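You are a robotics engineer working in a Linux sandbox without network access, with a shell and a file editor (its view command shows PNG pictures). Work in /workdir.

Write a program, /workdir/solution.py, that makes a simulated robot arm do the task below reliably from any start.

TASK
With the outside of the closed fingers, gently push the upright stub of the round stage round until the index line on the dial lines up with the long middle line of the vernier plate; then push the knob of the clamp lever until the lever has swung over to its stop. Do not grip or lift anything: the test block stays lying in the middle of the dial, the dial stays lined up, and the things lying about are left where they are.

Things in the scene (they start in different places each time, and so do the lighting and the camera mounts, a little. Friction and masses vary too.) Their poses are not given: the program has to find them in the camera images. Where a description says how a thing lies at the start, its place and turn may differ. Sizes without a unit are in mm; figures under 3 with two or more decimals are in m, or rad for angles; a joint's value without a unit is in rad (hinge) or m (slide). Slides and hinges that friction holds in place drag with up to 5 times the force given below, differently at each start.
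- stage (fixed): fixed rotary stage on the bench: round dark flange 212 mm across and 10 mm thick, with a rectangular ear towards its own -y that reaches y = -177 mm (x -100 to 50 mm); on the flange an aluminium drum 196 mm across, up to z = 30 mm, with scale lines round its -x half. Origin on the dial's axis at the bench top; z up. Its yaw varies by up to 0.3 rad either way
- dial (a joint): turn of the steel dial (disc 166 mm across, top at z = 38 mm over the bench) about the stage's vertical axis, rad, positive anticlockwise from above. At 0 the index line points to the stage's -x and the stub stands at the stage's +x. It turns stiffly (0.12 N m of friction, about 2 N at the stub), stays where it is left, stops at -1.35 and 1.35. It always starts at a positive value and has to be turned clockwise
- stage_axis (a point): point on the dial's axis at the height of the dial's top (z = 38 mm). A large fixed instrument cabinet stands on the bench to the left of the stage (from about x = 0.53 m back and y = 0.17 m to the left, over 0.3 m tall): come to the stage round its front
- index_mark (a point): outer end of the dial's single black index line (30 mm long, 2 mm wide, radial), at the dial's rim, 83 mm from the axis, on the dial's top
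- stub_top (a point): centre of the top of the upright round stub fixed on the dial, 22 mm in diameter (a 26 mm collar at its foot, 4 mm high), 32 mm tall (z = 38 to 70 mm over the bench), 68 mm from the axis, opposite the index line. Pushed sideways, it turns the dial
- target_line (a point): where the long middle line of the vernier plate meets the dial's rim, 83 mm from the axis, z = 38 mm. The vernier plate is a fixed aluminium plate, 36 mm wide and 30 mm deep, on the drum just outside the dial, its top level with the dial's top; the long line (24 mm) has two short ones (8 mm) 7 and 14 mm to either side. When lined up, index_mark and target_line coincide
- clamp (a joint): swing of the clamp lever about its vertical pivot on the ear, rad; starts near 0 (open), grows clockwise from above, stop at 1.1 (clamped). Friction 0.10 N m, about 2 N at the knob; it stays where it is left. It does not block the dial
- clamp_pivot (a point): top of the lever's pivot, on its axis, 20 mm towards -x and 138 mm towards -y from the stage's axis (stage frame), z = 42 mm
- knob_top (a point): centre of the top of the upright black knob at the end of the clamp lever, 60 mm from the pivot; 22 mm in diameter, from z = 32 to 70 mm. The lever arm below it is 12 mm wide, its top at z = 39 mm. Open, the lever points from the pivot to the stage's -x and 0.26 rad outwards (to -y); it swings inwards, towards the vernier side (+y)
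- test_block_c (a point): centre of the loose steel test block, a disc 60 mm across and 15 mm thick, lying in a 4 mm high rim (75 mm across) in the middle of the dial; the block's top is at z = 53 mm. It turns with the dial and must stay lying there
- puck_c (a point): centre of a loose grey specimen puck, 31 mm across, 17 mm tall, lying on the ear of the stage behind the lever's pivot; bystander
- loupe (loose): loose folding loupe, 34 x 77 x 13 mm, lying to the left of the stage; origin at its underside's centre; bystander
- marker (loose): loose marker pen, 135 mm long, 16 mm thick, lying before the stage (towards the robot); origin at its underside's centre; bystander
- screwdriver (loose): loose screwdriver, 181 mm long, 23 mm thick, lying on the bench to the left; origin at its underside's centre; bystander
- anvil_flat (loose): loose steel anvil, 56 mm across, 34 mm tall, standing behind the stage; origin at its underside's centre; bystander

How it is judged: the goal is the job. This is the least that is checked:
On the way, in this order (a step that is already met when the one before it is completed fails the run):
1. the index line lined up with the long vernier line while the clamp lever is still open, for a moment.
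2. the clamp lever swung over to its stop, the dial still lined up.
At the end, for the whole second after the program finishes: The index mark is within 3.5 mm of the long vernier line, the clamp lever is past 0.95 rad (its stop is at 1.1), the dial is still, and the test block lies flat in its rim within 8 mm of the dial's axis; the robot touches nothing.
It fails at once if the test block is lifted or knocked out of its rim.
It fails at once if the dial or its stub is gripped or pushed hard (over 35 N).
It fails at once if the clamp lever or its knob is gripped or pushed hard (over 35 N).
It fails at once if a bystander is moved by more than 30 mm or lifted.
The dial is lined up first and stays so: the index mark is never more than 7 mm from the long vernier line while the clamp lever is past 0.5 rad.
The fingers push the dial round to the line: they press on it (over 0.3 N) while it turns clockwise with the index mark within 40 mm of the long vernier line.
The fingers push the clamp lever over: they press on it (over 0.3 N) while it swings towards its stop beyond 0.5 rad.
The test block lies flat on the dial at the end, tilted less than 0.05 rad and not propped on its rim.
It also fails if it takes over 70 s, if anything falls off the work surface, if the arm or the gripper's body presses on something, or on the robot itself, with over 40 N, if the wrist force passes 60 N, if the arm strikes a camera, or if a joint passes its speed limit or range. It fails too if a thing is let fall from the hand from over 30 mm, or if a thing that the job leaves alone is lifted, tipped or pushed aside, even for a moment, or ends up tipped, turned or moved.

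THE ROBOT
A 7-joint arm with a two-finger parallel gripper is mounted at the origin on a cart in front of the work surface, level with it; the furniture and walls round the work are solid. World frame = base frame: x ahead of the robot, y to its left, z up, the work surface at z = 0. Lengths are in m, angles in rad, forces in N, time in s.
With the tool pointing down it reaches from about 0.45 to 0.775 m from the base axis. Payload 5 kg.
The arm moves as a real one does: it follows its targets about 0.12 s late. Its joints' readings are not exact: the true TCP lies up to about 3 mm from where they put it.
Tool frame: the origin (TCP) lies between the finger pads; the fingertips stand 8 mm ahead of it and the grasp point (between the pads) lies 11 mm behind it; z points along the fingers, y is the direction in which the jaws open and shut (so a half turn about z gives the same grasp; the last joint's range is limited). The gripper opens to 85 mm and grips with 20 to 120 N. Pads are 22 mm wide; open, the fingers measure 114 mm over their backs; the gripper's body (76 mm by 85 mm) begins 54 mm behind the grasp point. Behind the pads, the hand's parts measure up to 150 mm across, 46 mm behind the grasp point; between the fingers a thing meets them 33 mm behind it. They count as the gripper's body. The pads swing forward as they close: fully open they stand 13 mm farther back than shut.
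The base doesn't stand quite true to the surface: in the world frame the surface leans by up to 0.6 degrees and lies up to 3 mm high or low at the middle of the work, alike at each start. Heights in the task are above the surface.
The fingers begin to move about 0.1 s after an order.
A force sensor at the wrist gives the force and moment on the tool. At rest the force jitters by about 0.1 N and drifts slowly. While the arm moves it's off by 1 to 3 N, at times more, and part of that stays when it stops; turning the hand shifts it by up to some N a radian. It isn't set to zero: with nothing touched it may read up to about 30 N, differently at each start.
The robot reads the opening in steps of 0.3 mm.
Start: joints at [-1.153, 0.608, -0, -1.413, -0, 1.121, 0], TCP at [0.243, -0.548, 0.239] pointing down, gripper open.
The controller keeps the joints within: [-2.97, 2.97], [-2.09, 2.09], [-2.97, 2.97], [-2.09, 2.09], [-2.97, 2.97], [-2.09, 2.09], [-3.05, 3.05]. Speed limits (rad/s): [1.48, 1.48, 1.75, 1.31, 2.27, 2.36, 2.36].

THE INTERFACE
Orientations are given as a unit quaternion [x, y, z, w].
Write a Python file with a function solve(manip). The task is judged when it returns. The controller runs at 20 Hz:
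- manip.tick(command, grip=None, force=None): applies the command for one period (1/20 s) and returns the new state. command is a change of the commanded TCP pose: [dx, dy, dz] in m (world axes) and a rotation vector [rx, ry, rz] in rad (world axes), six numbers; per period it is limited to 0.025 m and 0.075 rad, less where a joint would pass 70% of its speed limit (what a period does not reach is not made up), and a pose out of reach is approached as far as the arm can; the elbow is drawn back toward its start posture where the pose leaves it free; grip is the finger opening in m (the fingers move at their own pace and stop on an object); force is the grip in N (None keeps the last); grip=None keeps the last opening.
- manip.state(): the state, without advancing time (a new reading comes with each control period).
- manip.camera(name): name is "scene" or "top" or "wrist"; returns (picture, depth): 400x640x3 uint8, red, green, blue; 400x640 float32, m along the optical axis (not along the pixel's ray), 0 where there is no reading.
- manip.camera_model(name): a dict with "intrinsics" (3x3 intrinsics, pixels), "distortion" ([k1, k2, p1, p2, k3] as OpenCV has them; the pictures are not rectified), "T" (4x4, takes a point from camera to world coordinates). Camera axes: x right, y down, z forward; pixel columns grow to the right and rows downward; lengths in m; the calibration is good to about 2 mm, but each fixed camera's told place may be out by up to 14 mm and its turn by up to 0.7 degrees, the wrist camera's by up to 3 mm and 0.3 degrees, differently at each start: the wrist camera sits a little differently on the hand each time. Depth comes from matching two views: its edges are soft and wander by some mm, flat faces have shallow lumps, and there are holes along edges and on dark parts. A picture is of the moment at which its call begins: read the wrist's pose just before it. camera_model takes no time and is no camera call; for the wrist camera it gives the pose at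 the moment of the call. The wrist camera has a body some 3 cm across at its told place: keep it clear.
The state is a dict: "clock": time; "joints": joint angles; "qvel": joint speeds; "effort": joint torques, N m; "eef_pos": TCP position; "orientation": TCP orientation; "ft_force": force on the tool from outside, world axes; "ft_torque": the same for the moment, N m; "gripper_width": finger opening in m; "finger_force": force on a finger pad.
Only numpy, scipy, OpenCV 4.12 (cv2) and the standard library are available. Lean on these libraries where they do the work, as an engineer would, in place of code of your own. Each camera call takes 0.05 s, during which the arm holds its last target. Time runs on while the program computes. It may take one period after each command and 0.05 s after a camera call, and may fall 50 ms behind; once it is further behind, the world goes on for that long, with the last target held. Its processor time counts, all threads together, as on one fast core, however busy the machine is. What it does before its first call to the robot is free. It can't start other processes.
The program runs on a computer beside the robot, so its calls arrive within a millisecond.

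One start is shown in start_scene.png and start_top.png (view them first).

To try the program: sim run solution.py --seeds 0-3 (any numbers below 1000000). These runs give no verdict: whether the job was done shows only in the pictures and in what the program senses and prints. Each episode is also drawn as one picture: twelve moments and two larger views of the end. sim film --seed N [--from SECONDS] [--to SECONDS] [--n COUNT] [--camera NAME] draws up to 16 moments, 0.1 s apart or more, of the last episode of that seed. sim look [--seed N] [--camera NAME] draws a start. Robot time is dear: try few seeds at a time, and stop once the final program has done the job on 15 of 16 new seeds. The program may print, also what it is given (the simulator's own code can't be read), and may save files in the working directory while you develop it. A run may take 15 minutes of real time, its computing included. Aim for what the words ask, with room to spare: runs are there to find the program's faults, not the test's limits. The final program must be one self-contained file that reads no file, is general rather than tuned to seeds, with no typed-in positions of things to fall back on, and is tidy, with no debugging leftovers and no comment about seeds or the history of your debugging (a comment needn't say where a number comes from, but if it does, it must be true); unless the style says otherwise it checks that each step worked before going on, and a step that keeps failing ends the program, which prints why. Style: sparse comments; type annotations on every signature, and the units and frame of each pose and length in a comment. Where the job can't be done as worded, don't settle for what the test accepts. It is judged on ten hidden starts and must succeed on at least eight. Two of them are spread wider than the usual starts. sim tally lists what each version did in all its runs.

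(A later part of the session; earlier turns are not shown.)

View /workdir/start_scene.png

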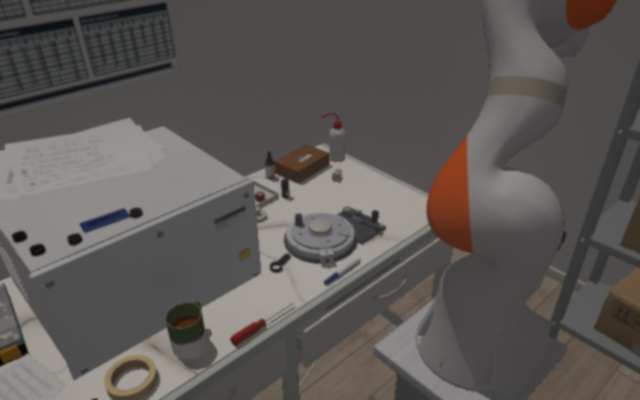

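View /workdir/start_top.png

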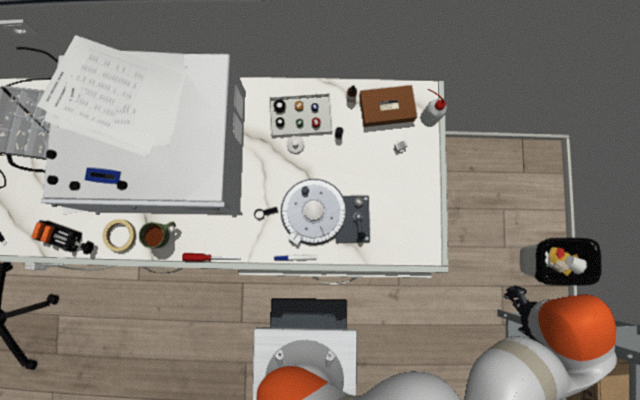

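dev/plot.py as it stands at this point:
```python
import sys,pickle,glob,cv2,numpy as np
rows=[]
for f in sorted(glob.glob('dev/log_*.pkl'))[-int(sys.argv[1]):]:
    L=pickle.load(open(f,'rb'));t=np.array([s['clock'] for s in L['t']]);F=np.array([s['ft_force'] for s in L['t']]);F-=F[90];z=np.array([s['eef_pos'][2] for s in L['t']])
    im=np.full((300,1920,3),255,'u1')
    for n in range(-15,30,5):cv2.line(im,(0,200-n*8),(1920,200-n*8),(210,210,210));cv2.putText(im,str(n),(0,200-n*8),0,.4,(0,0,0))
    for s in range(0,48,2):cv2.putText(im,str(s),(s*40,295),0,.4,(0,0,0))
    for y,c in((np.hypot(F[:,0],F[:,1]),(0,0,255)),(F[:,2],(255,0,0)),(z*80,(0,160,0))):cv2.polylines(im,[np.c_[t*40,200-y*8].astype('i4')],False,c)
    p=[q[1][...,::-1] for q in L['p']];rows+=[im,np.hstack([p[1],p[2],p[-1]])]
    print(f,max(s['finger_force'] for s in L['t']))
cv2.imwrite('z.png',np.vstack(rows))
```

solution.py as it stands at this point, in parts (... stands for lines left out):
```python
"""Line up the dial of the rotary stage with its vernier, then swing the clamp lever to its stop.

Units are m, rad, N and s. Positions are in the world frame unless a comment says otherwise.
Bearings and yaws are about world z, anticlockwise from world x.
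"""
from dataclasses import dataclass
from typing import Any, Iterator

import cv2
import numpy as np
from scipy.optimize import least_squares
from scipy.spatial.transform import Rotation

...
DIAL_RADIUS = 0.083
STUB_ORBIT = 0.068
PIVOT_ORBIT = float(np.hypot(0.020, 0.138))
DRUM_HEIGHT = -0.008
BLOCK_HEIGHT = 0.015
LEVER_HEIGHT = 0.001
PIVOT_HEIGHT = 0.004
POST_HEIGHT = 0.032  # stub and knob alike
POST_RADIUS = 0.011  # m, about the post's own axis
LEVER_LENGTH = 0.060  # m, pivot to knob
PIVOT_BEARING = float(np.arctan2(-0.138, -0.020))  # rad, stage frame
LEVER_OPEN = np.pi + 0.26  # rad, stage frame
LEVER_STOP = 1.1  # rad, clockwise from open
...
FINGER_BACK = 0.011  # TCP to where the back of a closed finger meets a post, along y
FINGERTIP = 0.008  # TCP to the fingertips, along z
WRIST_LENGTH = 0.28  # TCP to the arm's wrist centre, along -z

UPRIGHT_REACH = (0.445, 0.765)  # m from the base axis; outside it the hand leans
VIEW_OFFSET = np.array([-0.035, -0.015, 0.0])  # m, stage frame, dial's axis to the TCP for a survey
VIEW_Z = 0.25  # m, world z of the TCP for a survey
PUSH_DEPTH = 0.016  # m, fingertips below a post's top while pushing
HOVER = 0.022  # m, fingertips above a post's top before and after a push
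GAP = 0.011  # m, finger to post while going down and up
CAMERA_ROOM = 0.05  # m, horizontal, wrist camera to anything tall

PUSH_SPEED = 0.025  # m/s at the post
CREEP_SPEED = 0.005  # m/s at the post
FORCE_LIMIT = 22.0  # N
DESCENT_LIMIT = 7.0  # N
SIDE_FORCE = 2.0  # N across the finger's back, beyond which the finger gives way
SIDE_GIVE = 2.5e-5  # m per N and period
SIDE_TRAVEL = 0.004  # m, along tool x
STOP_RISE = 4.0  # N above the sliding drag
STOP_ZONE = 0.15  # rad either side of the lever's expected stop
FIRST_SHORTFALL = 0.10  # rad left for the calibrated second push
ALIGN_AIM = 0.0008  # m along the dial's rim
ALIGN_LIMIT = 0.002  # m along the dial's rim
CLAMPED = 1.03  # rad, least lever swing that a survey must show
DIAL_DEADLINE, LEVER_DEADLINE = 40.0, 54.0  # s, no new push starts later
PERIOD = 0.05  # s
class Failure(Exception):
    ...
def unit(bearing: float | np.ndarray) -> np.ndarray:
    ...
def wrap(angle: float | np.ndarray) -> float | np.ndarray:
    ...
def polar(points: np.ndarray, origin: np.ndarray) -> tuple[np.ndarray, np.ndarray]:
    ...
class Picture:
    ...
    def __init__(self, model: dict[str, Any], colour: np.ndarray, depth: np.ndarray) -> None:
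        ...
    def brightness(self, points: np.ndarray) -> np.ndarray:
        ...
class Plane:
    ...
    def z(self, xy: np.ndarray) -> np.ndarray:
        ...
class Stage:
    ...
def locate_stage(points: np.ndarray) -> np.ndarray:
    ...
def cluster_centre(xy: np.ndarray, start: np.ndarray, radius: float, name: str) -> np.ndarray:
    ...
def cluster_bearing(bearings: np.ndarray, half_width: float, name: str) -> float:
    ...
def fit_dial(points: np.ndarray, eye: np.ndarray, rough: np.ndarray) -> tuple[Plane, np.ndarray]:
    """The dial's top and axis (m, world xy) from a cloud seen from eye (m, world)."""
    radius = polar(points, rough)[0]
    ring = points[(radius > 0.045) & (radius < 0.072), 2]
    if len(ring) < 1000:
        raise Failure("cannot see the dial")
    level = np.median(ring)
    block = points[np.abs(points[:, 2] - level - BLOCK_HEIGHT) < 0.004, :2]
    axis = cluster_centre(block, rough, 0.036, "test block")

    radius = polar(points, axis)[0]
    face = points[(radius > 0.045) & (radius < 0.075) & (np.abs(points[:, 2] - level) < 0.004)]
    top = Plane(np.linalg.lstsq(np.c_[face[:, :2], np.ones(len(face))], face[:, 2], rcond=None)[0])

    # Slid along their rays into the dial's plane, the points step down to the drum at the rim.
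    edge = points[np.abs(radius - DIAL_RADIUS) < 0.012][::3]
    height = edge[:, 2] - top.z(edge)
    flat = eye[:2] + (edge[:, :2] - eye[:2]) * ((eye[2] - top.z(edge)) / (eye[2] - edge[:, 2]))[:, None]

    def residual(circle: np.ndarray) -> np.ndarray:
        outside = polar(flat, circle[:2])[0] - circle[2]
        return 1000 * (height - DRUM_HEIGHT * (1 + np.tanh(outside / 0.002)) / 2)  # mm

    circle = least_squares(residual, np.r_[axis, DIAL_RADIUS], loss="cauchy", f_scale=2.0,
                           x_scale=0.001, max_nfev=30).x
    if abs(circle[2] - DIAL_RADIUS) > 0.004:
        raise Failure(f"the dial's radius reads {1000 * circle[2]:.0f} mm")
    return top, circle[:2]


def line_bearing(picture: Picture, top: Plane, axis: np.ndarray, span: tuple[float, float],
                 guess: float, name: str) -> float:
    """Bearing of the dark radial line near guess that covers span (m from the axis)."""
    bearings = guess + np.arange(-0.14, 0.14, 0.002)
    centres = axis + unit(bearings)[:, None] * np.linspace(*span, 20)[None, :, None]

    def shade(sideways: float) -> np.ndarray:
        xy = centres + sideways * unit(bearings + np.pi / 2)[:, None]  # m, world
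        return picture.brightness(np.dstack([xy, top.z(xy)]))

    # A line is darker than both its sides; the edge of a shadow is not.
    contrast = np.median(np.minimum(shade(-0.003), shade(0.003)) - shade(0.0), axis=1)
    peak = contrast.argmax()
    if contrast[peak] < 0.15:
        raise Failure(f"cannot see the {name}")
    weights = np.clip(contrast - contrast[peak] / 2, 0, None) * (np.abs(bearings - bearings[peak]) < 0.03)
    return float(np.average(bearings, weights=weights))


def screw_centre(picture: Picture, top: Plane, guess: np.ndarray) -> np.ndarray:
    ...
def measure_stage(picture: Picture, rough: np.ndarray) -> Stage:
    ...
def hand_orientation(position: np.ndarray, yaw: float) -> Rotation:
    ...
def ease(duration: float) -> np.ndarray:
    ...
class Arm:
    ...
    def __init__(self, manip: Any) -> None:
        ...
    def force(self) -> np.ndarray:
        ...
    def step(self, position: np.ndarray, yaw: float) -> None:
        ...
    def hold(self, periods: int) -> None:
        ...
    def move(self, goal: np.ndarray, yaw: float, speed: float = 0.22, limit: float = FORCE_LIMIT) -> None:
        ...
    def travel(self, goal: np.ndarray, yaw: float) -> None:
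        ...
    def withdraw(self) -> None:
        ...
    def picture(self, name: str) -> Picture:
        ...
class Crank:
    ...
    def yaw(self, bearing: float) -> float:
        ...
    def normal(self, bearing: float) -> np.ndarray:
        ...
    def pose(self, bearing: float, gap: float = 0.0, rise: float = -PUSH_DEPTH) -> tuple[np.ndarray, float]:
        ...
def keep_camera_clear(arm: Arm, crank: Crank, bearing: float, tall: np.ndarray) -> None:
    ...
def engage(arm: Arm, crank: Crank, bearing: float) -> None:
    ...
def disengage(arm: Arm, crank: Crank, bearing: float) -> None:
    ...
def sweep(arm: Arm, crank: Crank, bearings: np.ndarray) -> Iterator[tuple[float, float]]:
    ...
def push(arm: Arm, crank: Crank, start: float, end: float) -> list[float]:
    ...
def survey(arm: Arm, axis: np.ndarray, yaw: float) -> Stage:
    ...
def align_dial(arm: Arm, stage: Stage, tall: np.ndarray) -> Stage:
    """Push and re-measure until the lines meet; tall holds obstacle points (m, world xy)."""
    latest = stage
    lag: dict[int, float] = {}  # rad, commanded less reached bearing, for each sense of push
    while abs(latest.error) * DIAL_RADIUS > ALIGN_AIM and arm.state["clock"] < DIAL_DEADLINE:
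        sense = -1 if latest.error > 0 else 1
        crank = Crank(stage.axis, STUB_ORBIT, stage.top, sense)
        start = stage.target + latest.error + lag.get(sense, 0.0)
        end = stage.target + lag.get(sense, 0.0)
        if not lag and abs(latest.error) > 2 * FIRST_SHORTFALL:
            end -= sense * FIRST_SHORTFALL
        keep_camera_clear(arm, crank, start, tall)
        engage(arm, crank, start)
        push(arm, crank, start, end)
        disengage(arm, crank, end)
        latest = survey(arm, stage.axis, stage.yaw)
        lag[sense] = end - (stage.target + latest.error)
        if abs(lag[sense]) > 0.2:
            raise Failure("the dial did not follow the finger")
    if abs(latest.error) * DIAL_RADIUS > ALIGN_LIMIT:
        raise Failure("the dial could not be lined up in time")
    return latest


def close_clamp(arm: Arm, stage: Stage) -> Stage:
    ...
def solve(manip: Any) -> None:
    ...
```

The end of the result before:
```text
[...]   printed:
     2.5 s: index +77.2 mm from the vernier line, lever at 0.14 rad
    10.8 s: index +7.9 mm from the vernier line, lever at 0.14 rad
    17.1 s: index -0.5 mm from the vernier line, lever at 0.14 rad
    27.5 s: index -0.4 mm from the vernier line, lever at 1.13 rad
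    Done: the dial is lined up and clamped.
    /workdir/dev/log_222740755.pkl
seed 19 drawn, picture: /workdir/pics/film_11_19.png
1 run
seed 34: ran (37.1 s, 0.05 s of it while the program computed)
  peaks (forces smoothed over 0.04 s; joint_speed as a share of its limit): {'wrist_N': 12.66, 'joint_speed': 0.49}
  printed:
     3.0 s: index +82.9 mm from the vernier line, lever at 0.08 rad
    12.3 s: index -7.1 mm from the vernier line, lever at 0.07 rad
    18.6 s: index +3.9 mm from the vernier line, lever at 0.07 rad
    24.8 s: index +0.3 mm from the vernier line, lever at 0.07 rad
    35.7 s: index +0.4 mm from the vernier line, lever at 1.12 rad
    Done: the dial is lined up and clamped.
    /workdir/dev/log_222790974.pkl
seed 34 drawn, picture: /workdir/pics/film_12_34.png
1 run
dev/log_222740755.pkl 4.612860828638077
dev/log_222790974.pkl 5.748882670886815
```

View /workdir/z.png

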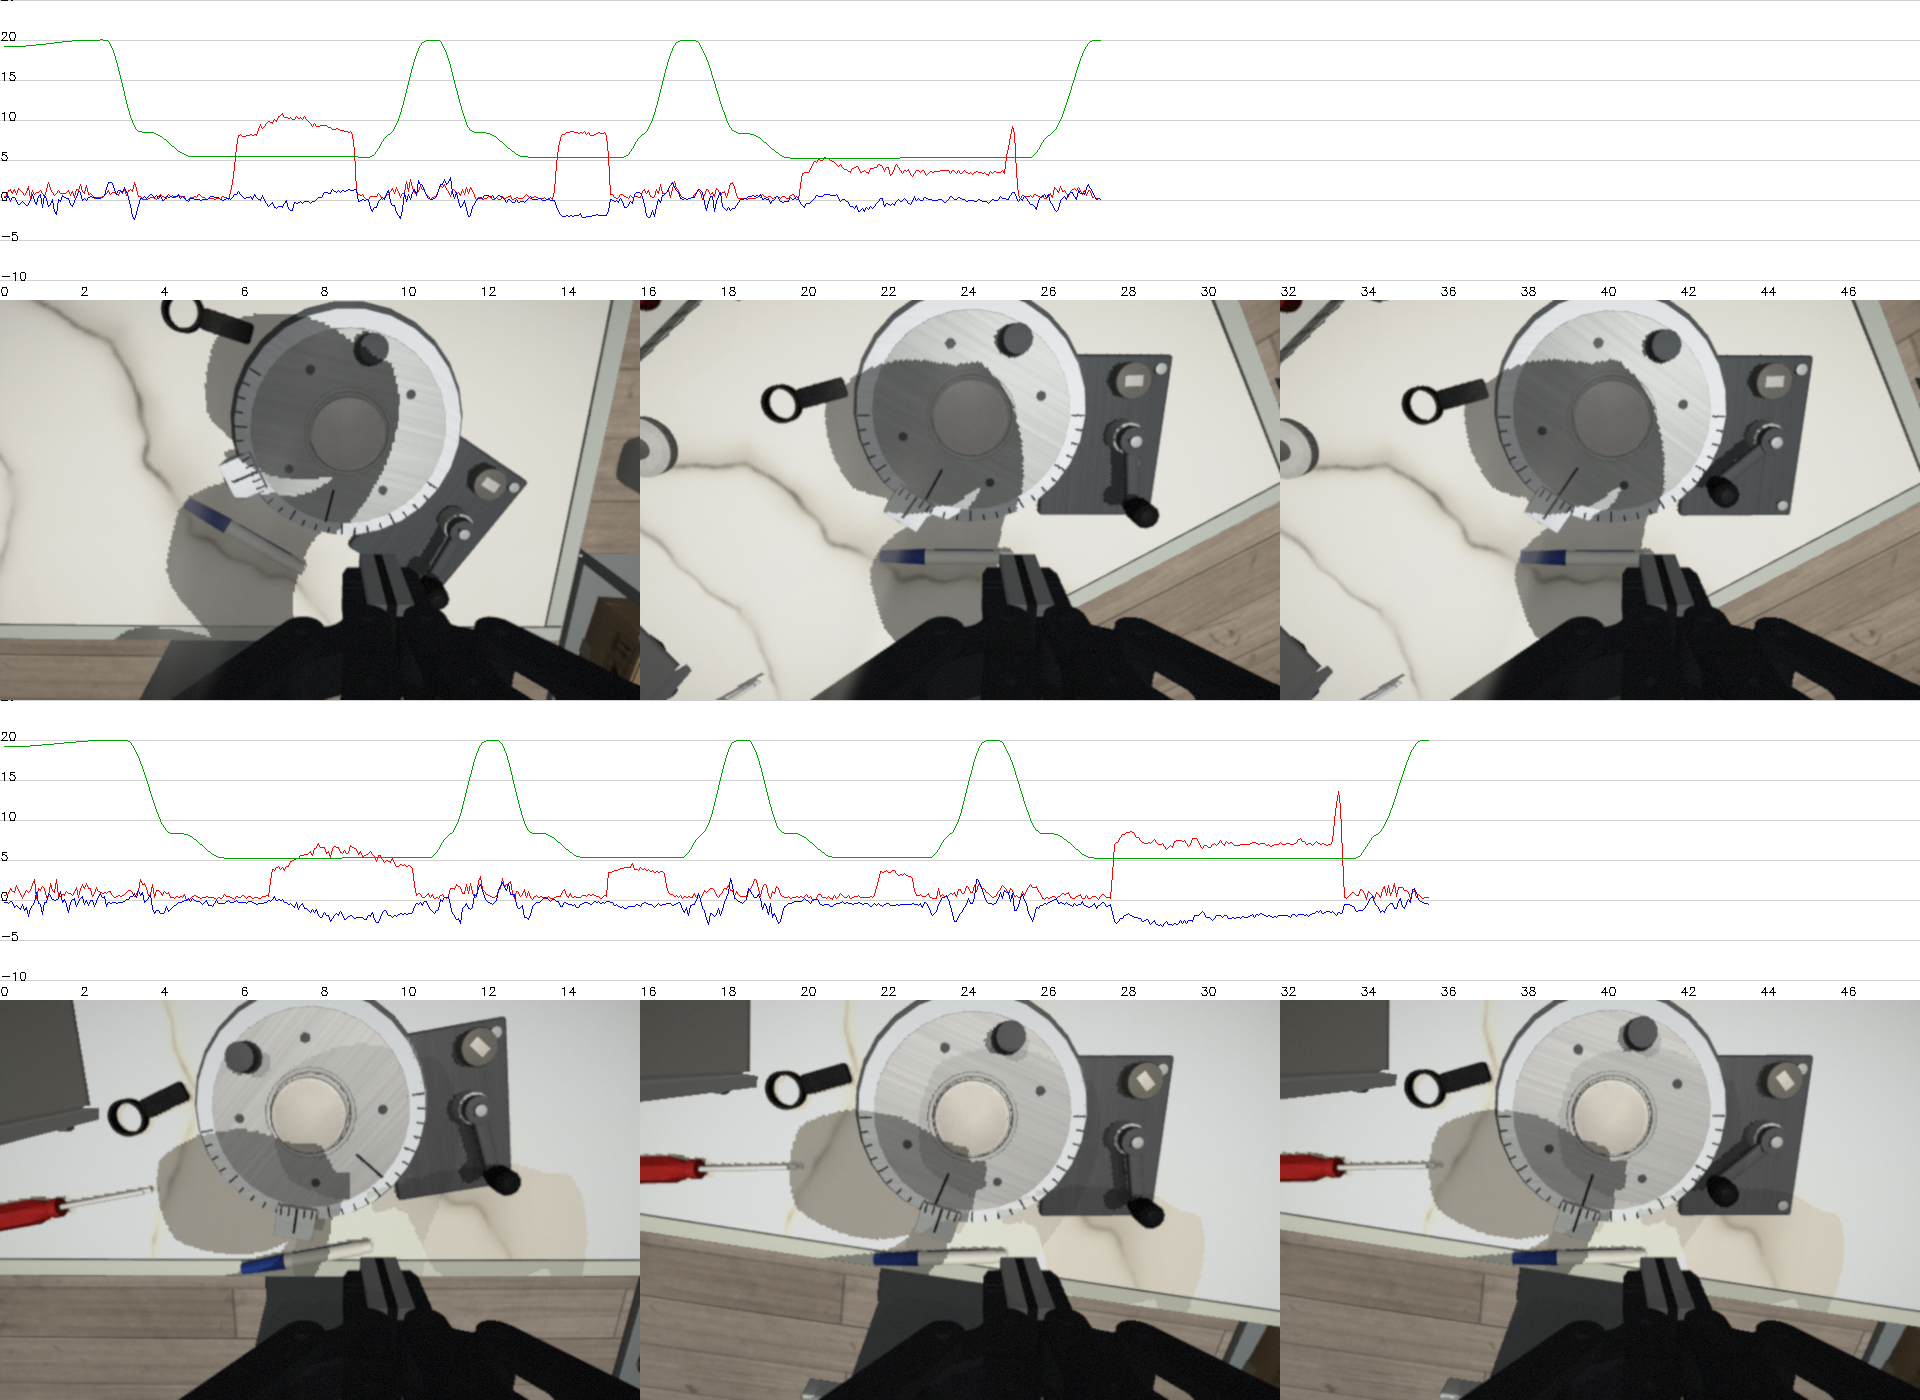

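```bash
cd /workdir; sed -e 's/^    if contrast\[peak\] < 0.15:/    print(name[:5],round(float(contrast[peak]),2),round(float(contrast[np.abs(bearings-bearings[peak])>.04].max()),2),end=" ")\n&/' -e 's/^    if best < 0.[67]:/    print("m",round(best,2),end=" ")\n&/' -e 's/^    if abs(circle\[2\]/    print("R",round(circle[2]*1e3,1),end=" ")\n&/' solution.py > dev/verbose.py; cd dev; python3 - <<'E'
from verbose import *
import glob,pickle
for f in sorted(glob.glob('log_*.pkl')):
    L=pickle.load(open(f,'rb'));c=locate_stage(Picture(*L['p'][0]).points);print(c,'max|j4|',max(abs(s['joints'][3]) for s in L['t']).round(2),'max|j7|',max(abs(s['joints'][6]) for s in L['t']).round(2))
    for q in (L['p'][1],L['p'][-1]):
        s=measure_stage(Picture(*q),c);print(s.axis.round(4),round(s.yaw,2))
E
cd ..; awk 'length>115{print FNR": "length}' solution.py; sed -n 205,420p solution.py
```

```text
m 0.91 [ 0.6225 -0.0725] max|j4| 1.66 max|j7| 0.9
R 82.4 index 0.9 -0.0 long  0.85 0.0 m 0.94 [ 0.6233 -0.0636] 0.4
R 82.4 index 0.86 -0.0 long  0.89 0.01 m 0.94 [ 0.6233 -0.0636] 0.4
m 0.94 [ 0.5075 -0.1775] max|j4| 1.83 max|j7| 0.72
R 82.0 index 0.79 -0.0 long  0.78 0.0 m 0.93 [ 0.5147 -0.1769] -0.15
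R 81.9 index 0.76 0.0 long  0.75 0.0 m 0.92 [ 0.5145 -0.1767] -0.15
m 0.95 [0.5025 0.0025] max|j4| 1.97 max|j7| 0.68
R 82.2 index 0.87 -0.0 long  0.93 0.01 m 0.94 [0.5055 0.0203] 0.17
R 82.3 index 0.89 -0.0 long  0.87 0.0 m 0.94 [0.5049 0.0201] 0.17
m 0.92 [ 0.5675 -0.1125] max|j4| 1.7 max|j7| 1.18
R 82.3 index 0.75 0.01 long  0.92 0.0 m 0.94 [ 0.5729 -0.1066] 0.6
R 82.5 index 0.86 0.0 long  0.84 0.01 m 0.94 [ 0.5728 -0.1064] 0.6
m 0.93 [ 0.5875 -0.1825] max|j4| 1.81 max|j7| 0.78
R 82.0 index 0.84 0.0 long  0.76 -0.0 m 0.93 [ 0.5748 -0.1965] -0.57
R 82.0 index 0.58 0.0 long  0.83 0.0 m 0.93 [ 0.5752 -0.1962] -0.56
m 0.95 [ 0.5225 -0.2175] max|j4| 1.65 max|j7| 0.97
R 82.2 index 0.72 0.0 long  0.72 0.01 m 0.87 [ 0.5281 -0.1999] 0.14
R 82.2 index 0.71 -0.0 long  0.76 0.0 m 0.87 [ 0.5278 -0.1998] 0.15
m 0.93 [ 0.5875 -0.1825] max|j4| 1.81 max|j7| 0.83
R 82.0 index 0.84 0.0 long  0.76 -0.0 m 0.93 [ 0.5748 -0.1965] -0.57
R 82.0 index 0.5 -0.0 long  0.38 0.0 m 0.93 [ 0.5761 -0.1965] -0.57
m 0.95 [0.5025 0.0025] max|j4| 1.97 max|j7| 0.7
R 82.2 index 0.87 -0.0 long  0.93 0.01 m 0.94 [0.5055 0.0203] 0.17
R 82.3 index 0.89 0.0 long  0.89 0.01 m 0.94 [0.505  0.0196] 0.17
263: 117
    return float(np.average(bearings, weights=weights))


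def screw_centre(picture: Picture, top: Plane, guess: np.ndarray) -> np.ndarray:
    """Centre of the pivot's bright head near guess; both m, world xy."""
    cell, half, search = 0.0005, 18, 44  # m per cell; template cells; searched cells
    xy = guess + np.dstack(np.mgrid[-search:search + 1, -search:search + 1]) * cell
    patch = picture.brightness(np.dstack([xy, top.z(xy) + PIVOT_HEIGHT]))
    radius = np.hypot(*np.mgrid[-half:half + 1, -half:half + 1]) * cell
    match = cv2.matchTemplate(patch, (radius < 0.005).astype(np.float32), cv2.TM_CCOEFF_NORMED,
                              mask=(radius < half * cell).astype(np.float32))
    _, best, _, (col, row) = cv2.minMaxLoc(np.nan_to_num(match, posinf=0, neginf=0))
    if best < 0.6:
        raise Failure("cannot see the lever's pivot")
    return xy[row + half, col + half]


def measure_stage(picture: Picture, rough: np.ndarray) -> Stage:
    """Measure the stage in a wrist picture, given its rough axis (m, world xy)."""
    points = picture.points
    points = points[(polar(points, rough)[0] < 0.24) & (points[:, 2] < 0.11)]
    top, axis = fit_dial(points, picture.pose[:3, 3], rough)
    # Only the highest point of each 1.5 mm cell is kept, so that side walls pull no centre aside.
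    points = points[np.argsort(-points[:, 2])]
    cells = np.floor(points[:, :2] / 0.0015).astype(int)
    points = points[np.unique(cells[:, 0] * 4096 + cells[:, 1], return_index=True)[1]]
    height = points[:, 2] - top.z(points)  # m above the dial's top
    radius, bearing = polar(points, axis)
    post_top = np.abs(height - POST_HEIGHT) < 0.005
    lever_top = np.abs(height - LEVER_HEIGHT) < 0.005

    stub = cluster_bearing(bearing[post_top & (np.abs(radius - STUB_ORBIT) < 0.013)], 0.17, "stub")
    plate = cluster_bearing(bearing[(np.abs(height) < 0.003) & (np.abs(radius - 0.098) < 0.009)],
                            0.19, "vernier plate")
    index = line_bearing(picture, top, axis, (0.060, 0.081), stub + np.pi, "index line")
    vernier = line_bearing(picture, top, axis, (0.092, 0.104), plate, "long vernier line")

    # The pivot is sought where the stage's yaw can put it.
    hub = lever_top & (np.abs(radius - PIVOT_ORBIT) < 0.012) & (np.abs(wrap(bearing - PIVOT_BEARING)) < 0.9)
    start = axis + PIVOT_ORBIT * unit(cluster_bearing(bearing[hub], 0.08, "lever's pivot"))
    distance, direction = polar(screw_centre(picture, top, start), axis)
    if abs(distance - PIVOT_ORBIT) > 0.006:
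        raise Failure(f"the lever's pivot reads {1000 * distance:.0f} mm from the axis")
    pivot = axis + PIVOT_ORBIT * unit(direction)
    yaw = float(wrap(direction - PIVOT_BEARING))

    radius, bearing = polar(points, pivot)
    arm = lever_top & (np.abs(radius - 0.034) < 0.012)
    knob = post_top & (np.abs(radius - LEVER_LENGTH) < 0.012)
    lever = cluster_bearing(bearing[arm | knob], 0.2, "lever")
    return Stage(top, axis, pivot, float(wrap(vernier - np.pi)), float(wrap(index - vernier)),
                 yaw, float(wrap(yaw + LEVER_OPEN - lever)))


def hand_orientation(position: np.ndarray, yaw: float) -> Rotation:
    """Fingers down at position (m, world), tool x along yaw; leaning where reach demands it."""
    reach, bearing = polar(position, np.zeros(2))
    lean = np.clip((np.clip(reach, *UPRIGHT_REACH) - reach) / WRIST_LENGTH, -0.25, 0.25)
    return Rotation.from_rotvec(lean * np.r_[unit(bearing + np.pi / 2), 0]) * Rotation.from_euler("xz", [np.pi, yaw])


def ease(duration: float) -> np.ndarray:
    """Share of a move done after each period; its mean speed is 2/3 of its peak."""
    t = np.linspace(0, 1, max(int(np.ceil(duration / PERIOD)), 4) + 1)[1:]
    return t * t * (3 - 2 * t)


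class Arm:
    """The robot with its fingers closed, and the TCP pose last commanded."""

    def __init__(self, manip: Any) -> None:
        self.manip = manip
        self.state = manip.state()
        self.position = np.array(self.state["eef_pos"])  # m, world
        self.orientation = Rotation.from_quat(self.state["orientation"])  # tool to world
        tool_x = self.orientation.apply([1, 0, 0])
        self.yaw = float(np.arctan2(tool_x[1], tool_x[0]))
        self.zero = np.array(self.state["ft_force"])  # N, world
        camera = manip.camera_model("wrist")["T"][:3, 3]  # m, world
        self.camera_offset = self.orientation.inv().apply(camera - self.position)  # m, tool frame

    @property
    def force(self) -> np.ndarray:
        """N, world axes, relative to the last tare."""
        return self.state["ft_force"] - self.zero

    def step(self, position: np.ndarray, yaw: float) -> None:
        """Command the TCP to position (m, world) for one period."""
        orientation = hand_orientation(position, yaw)
        turn = (orientation * self.orientation.inv()).as_rotvec()
        self.state = self.manip.tick(np.r_[position - self.position, turn], grip=0.0, force=40.0)
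        self.position, self.orientation, self.yaw = position, orientation, yaw

    def hold(self, periods: int) -> None:
        for _ in range(periods):
            self.step(self.position, self.yaw)

    def move(self, goal: np.ndarray, yaw: float, speed: float = 0.22, limit: float = FORCE_LIMIT) -> None:
        """Straight move to goal (m, world) at a mean speed (m/s), failing above limit (N)."""
        start, start_yaw = self.position, self.yaw
        for share in ease(max(np.linalg.norm(goal - start) / speed, abs(yaw - start_yaw) / 0.8)):
            self.step(start + share * (goal - start), start_yaw + share * (yaw - start_yaw))
            if np.linalg.norm(self.force) > limit:
                raise Failure(f"unexpected contact at {np.round(self.state['eef_pos'], 3)}")

    def travel(self, goal: np.ndarray, yaw: float) -> None:
        """Free move to goal (m, world) that confirms the arrival and tares the force sensor."""
        for _ in range(3):
            self.move(goal, yaw)
            self.hold(6)
            self.zero = np.array(self.state["ft_force"])
            actual = Rotation.from_quat(self.state["orientation"])
            if (np.linalg.norm(self.state["eef_pos"] - goal) < 0.001
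                    and (actual * self.orientation.inv()).magnitude() < 0.01):
                return
            self.position, self.orientation = np.array(self.state["eef_pos"]), actual
        raise Failure(f"cannot reach {np.round(goal, 3)}")

    def withdraw(self) -> None:
        """Straight up to the survey height."""
        self.move(np.r_[self.position[:2], max(self.position[2], VIEW_Z)], self.yaw, 0.1, np.inf)
        self.hold(6)

    def picture(self, name: str) -> Picture:
        model = self.manip.camera_model(name)
        return Picture(model, *self.manip.camera(name))


@dataclass
class Crank:
    """An upright post that swings about a vertical axis, pushed with the back of a finger."""
    centre: np.ndarray  # m, world xy
    radius: float  # m, centre to the post's axis
    top: Plane
    sense: int  # +1 pushes anticlockwise, -1 clockwise
    yaw_shift: float = 0.0  # rad, tool yaw less the post's bearing
    yaw_cap: float = np.inf  # rad, world
    slide: float = 0.0  # m along tool x that the finger has given way

    def yaw(self, bearing: float) -> float:
        return min(bearing + self.yaw_shift, self.yaw_cap)

    def normal(self, bearing: float) -> np.ndarray:
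        """World xy direction in which the finger's back faces the post."""
        return self.sense * unit(self.yaw(bearing) - self.yaw_shift + np.pi / 2)

    def pose(self, bearing: float, gap: float = 0.0, rise: float = -PUSH_DEPTH) -> tuple[np.ndarray, float]:
        """TCP (m, world) and yaw, the finger gap (m) from the post and its tip rise (m) over the post's top."""
        post = self.centre + self.radius * unit(bearing)
        xy = post - (POST_RADIUS + FINGER_BACK + gap) * self.normal(bearing) + self.slide * unit(self.yaw(bearing))
        return np.r_[xy, self.top.z(post) + POST_HEIGHT + rise + FINGERTIP], self.yaw(bearing)


def keep_camera_clear(arm: Arm, crank: Crank, bearing: float, tall: np.ndarray) -> None:
    """Cap the hand's yaw so that the wrist camera stays off tall things (m, world xy)."""
    for cap in bearing - np.arange(0, 0.75, 0.05):
        crank.yaw_cap = np.inf if cap == bearing else cap
        poses = [crank.pose(b, GAP) for b in np.linspace(bearing, cap, 4)]
        cameras = [p + hand_orientation(p, yaw).apply(arm.camera_offset) for p, yaw in poses]
        if all(polar(tall, camera[:2])[0].min(initial=np.inf) > CAMERA_ROOM for camera in cameras):
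            return
    raise Failure("no room for the hand beside the stub")


def engage(arm: Arm, crank: Crank, bearing: float) -> None:
    """Lower the fingers behind the post and close the gap."""
    arm.travel(*crank.pose(bearing, GAP, HOVER))
    if arm.state["gripper_width"] > 0.003:
        raise Failure("the fingers are not closed")
    arm.move(*crank.pose(bearing, GAP), speed=0.04, limit=DESCENT_LIMIT)
    arm.move(*crank.pose(bearing, 0.005), speed=0.02)
    arm.move(*crank.pose(bearing), speed=0.008)


def disengage(arm: Arm, crank: Crank, bearing: float) -> None:
    arm.move(*crank.pose(bearing, GAP), speed=0.03, limit=np.inf)
    arm.move(*crank.pose(bearing, GAP, HOVER), speed=0.08)


def sweep(arm: Arm, crank: Crank, bearings: np.ndarray) -> Iterator[tuple[float, float]]:
    """Push the post through bearings, one a period; yields each with the post's resistance (N)."""
    for bearing in bearings:
        arm.step(*crank.pose(bearing))
        if np.linalg.norm(arm.force) > FORCE_LIMIT:
            disengage(arm, crank, bearing)
            raise Failure(f"a push met more than {FORCE_LIMIT:.0f} N")
        side = arm.force[:2] @ unit(arm.yaw)
        give = SIDE_GIVE * (side - np.clip(side, -SIDE_FORCE, SIDE_FORCE))
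        crank.slide = float(np.clip(crank.slide + give, -SIDE_TRAVEL, SIDE_TRAVEL))
        yield bearing, float(-arm.force[:2] @ crank.normal(bearing))


def push(arm: Arm, crank: Crank, start: float, end: float) -> list[float]:
    """Push the post between two bearings; returns its resistance (N) in each period."""
    shares = ease(0.6 + abs(end - start) * crank.radius / PUSH_SPEED)
    bearings = np.r_[start + shares * (end - start), np.full(5, end)]
    return [resistance for _, resistance in sweep(arm, crank, bearings)]


def survey(arm: Arm, axis: np.ndarray, yaw: float) -> Stage:
    """Measure the stage given its rough axis (m, world xy) and yaw, turning the view if that fails."""
    for view in (yaw, yaw - 0.35, yaw + 0.25):
        arm.travel(np.r_[axis, VIEW_Z] + Rotation.from_euler("z", view).apply(VIEW_OFFSET), view)
        try:
            stage = measure_stage(arm.picture("wrist"), axis)
        except Failure as failure:
            reason = failure
            continue
        print(f"{arm.state['clock']:4.1f} s: index {1000 * DIAL_RADIUS * stage.error:+.1f} mm "
              f"from the vernier line, lever at {stage.swing:.2f} rad")
        return stage
    raise reason


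def align_dial(arm: Arm, stage: Stage, tall: np.ndarray) -> Stage:
    """Push and re-measure until the lines meet; tall holds obstacle points (m, world xy)."""
```

```bash
cd /workdir; python3 - <<'E'
s=open('solution.py').read()
def rep(a,b):
    global s
    assert s.count(a)==1,a
    s=s.replace(a,b)
def between(a,b,new):
    global s
    i=s.index(a);j=s.index(b,i);s=s[:i]+new+s[j:]
between("def hand_orientation","def ease",'''def hand_orientation(pose: Pose) -> Rotation:
    """Tool to world. The hand also leans along the arm where its reach demands it."""
    reach, bearing = polar(pose.position, np.zeros(2))
    lean = np.clip((np.clip(reach, *UPRIGHT_REACH) - reach) / WRIST_LENGTH, -0.25, 0.25)
    return (Rotation.from_rotvec(lean * np.r_[unit(bearing + np.pi / 2), 0])
            * Rotation.from_euler("xyz", [np.pi, -pose.tilt, pose.yaw]))


''')
rep('''@dataclass
class Stage:''','''class Pose(NamedTuple):
    """A TCP pose with the fingers down."""
    position: np.ndarray  # m, world
    yaw: float  # rad, world bearing of tool x
    tilt: float = 0.0  # rad about tool y, leaning the hand away from its camera's side


@dataclass
class Stage:''')
rep("Any, Iterator","Any, Iterator, NamedTuple")
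between("class Arm:","def engage",'''class Arm:
    """The robot with its fingers closed, and the TCP pose last commanded."""

    def __init__(self, manip: Any) -> None:
        self.manip = manip
        self.state = manip.state()
        self.orientation = Rotation.from_quat(self.state["orientation"])  # tool to world
        tool_x = self.orientation.apply([1, 0, 0])
        self.pose = Pose(np.array(self.state["eef_pos"]), float(np.arctan2(tool_x[1], tool_x[0])))
        self.zero = np.array(self.state["ft_force"])  # N, world
        camera = manip.camera_model("wrist")["T"][:3, 3]  # m, world
        self.camera_offset = self.orientation.inv().apply(camera - self.pose.position)  # m, tool frame

    @property
    def force(self) -> np.ndarray:
        """N, world axes, relative to the last tare."""
        return self.state["ft_force"] - self.zero

    def step(self, pose: Pose) -> None:
        """Command the TCP to pose (m, rad, world) for one period."""
        orientation = hand_orientation(pose)
        turn = (orientation * self.orientation.inv()).as_rotvec()
        self.state = self.manip.tick(np.r_[pose.position - self.pose.position, turn], grip=0.0, force=40.0)
        self.pose, self.orientation = pose, orientation

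    def hold(self, periods: int) -> None:
        for _ in range(periods):
            self.step(self.pose)

    def move(self, goal: Pose, speed: float = 0.22, limit: float = FORCE_LIMIT) -> None:
        """Straight move to goal (m, rad, world) at a mean speed (m/s), failing above limit (N)."""
        start = self.pose
        turn = np.hypot(goal.yaw - start.yaw, goal.tilt - start.tilt)
        for share in ease(max(np.linalg.norm(goal.position - start.position) / speed, turn / TURN_SPEED)):
            self.step(Pose(*(a + share * (b - a) for a, b in zip(start, goal))))
            if np.linalg.norm(self.force) > limit:
                raise Failure(f"unexpected contact at {np.round(self.state['eef_pos'], 3)}")

    def travel(self, goal: Pose) -> None:
        """Free move to goal (m, rad, world) that confirms the arrival and tares the force sensor."""
        for _ in range(3):
            self.move(goal)
            self.hold(6)
            self.zero = np.array(self.state["ft_force"])
            position = np.array(self.state["eef_pos"])  # m, world
            orientation = Rotation.from_quat(self.state["orientation"])  # tool to world
            if (np.linalg.norm(position - goal.position) < 0.001
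                    and (orientation * self.orientation.inv()).magnitude() < 0.01):
                return
            self.pose, self.orientation = goal._replace(position=position), orientation
        raise Failure(f"cannot reach {np.round(goal.position, 3)}")

    def withdraw(self) -> None:
        """Straight up to the survey height."""
        self.move(self.pose._replace(position=np.r_[self.pose.position[:2], VIEW_Z]), 0.1, np.inf)
        self.hold(6)

    def picture(self, name: str) -> Picture:
        model = self.manip.camera_model(name)
        return Picture(model, *self.manip.camera(name))


@dataclass
class Crank:
    """An upright post that swings about a vertical axis, pushed with the back of a finger."""
    centre: np.ndarray  # m, world xy
    radius: float  # m, centre to the post's axis
    top: Plane
    sense: int  # +1 pushes anticlockwise, -1 clockwise
    yaw_shift: float = 0.0  # rad, tool yaw less the post's bearing
    tilt: float = 0.0  # rad, as in Pose
    slide: float = 0.0  # m along tool x that the finger has given way

    def ahead(self, bearing: float) -> np.ndarray:
        """World xy direction of the push."""
        return self.sense * unit(bearing + np.pi / 2)

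    def pose(self, bearing: float, gap: float = 0.0, rise: float = -PUSH_DEPTH) -> Pose:
        """TCP pose (m, rad, world) with the finger gap (m) behind the post, its tip rise (m) over the top."""
        post = self.centre + self.radius * unit(bearing)  # m, world xy
        yaw = bearing + self.yaw_shift
        xy = post - (POST_RADIUS + FINGER_BACK + gap) * self.ahead(bearing) + self.slide * unit(yaw)
        return Pose(np.r_[xy, self.top.z(post) + POST_HEIGHT + rise + FINGERTIP], yaw, self.tilt)


def lean_clear(arm: Arm, crank: Crank, start: float, end: float, tall: np.ndarray) -> None:
    """Tilt the hand just enough that camera and wrist stay off tall things (m, world xy) during a push."""
    parts = [(arm.camera_offset, CAMERA_ROOM), (np.array([0, 0, -WRIST_LENGTH]), WRIST_ROOM)]  # m, tool frame
    for crank.tilt in np.linspace(0, MAX_TILT, 6):
        poses = [crank.pose(bearing, GAP) for bearing in np.linspace(start, end, 8)]
        centres = [((pose.position + hand_orientation(pose).apply(offset))[:2], room)  # m, world xy
                   for pose in poses for offset, room in parts]
        if all(polar(tall, centre)[0].min(initial=np.inf) > room for centre, room in centres):
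            return
    raise Failure("no room for the hand beside the stub")


''')
s=s.replace("(*crank.pose(","(crank.pose(")
rep("unit(arm.yaw)","unit(arm.pose.yaw)")
rep("crank.normal(bearing)","crank.ahead(bearing)")
rep('''arm.travel(np.r_[axis, VIEW_Z] + Rotation.from_euler("z", view).apply(VIEW_OFFSET), view)''','''arm.travel(Pose(np.r_[axis, VIEW_Z] + Rotation.from_euler("z", view).apply(VIEW_OFFSET), view))''')
rep("keep_camera_clear(arm, crank, start, tall)","lean_clear(arm, crank, start, end, tall)")
rep("CAMERA_ROOM = 0.05  # m, horizontal, wrist camera to anything tall\n\n","CAMERA_ROOM = 0.05  # m, world xy, wrist camera to anything tall\nWRIST_ROOM = 0.11  # m, world xy, wrist centre to anything tall\nMAX_TILT = 0.5  # rad\n\nTURN_SPEED = 0.8  # rad/s, mean, in free moves\n")
rep('''    for crank.tilt in np.linspace(0, MAX_TILT, 6):
''','''    for tilt in np.linspace(0, MAX_TILT, 6):
        crank.tilt = tilt
''')
rep('''Bearings and yaws are about world z, anticlockwise from world x.''','''Bearings and yaws are about world z, anticlockwise from world x. Bare tolerances are in m.''')
s=s.replace(" Bare tolerances are in m.","")
open('solution.py','w').write(s)
E
cd dev; PYTHONPATH=.. python3 - <<'E'
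from solution import *
import glob,pickle
L=pickle.load(open(sorted(glob.glob('log_*.pkl'))[-1],'rb'));P=Picture(*L['p'][0]).points;c=locate_stage(P);s=measure_stage(Picture(*L['p'][1]),c)
tall=P[(P[:,2]>.15)&(polar(P,c)[0]<.3),:2]+s.axis-c;print(len(tall),tall.min(0),np.percentile(tall[:,1],[1,5]))
class A: camera_offset=np.array([.0776,-.0222,-.136])
for dx in (0,.06):
  for dy in (0,.02,.04,.06):
    o=[]
    for b in (.5,.87,1.2,1.6):
        k=Crank(s.axis+[dx,dy],.068,s.top,-1)
        try: lean_clear(A,k,b,-.5,tall);o.append(round(float(k.tilt),1))
        except Failure:o.append(None)
    print(s.axis+[dx,dy],o)
E
cd ..; (cat solution.py; echo "CAMERA_ROOM=0.098"; cat dev/tail.py) > dev/tilt.py; sim run dev/tilt.py --seeds 34; python3 dev/plot.py 1; sim film --seed 34 --from 4 --to 12 --n 8 --camera scene
```

View /workdir/z.png

```text
seed 34: ran (43.58 s, 0.17 s of it while the program computed)
  peaks (forces smoothed over 0.04 s; joint_speed as a share of its limit): {'wrist_N': 12.64, 'joint_speed': 0.69}
  printed:
     3.0 s: index +82.9 mm from the vernier line, lever at 0.08 rad
    12.5 s: index +9.2 mm from the vernier line, lever at 0.07 rad
    18.9 s: index -1.1 mm from the vernier line, lever at 0.07 rad
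    25.0 s: index +3.8 mm from the vernier line, lever at 0.07 rad
    31.2 s: index +0.1 mm from the vernier line, lever at 0.07 rad
    42.2 s: index +0.2 mm from the vernier line, lever at 1.12 rad
    Done: the dial is lined up and clamped.
    /workdir/dev/log_222913349.pkl
seed 34 drawn, picture: /workdir/pics/film_13_34.png
1 run
dev/log_222913349.pkl 5.86285297118593
picture: /workdir/pics/part_1_34.png
Traceback (most recent call last):
  File "<stdin>", line 1, in <module>
  File "/workdir/solution.py", line 9, in <module>
    import cv2
ModuleNotFoundError: No module named 'cv2'
```

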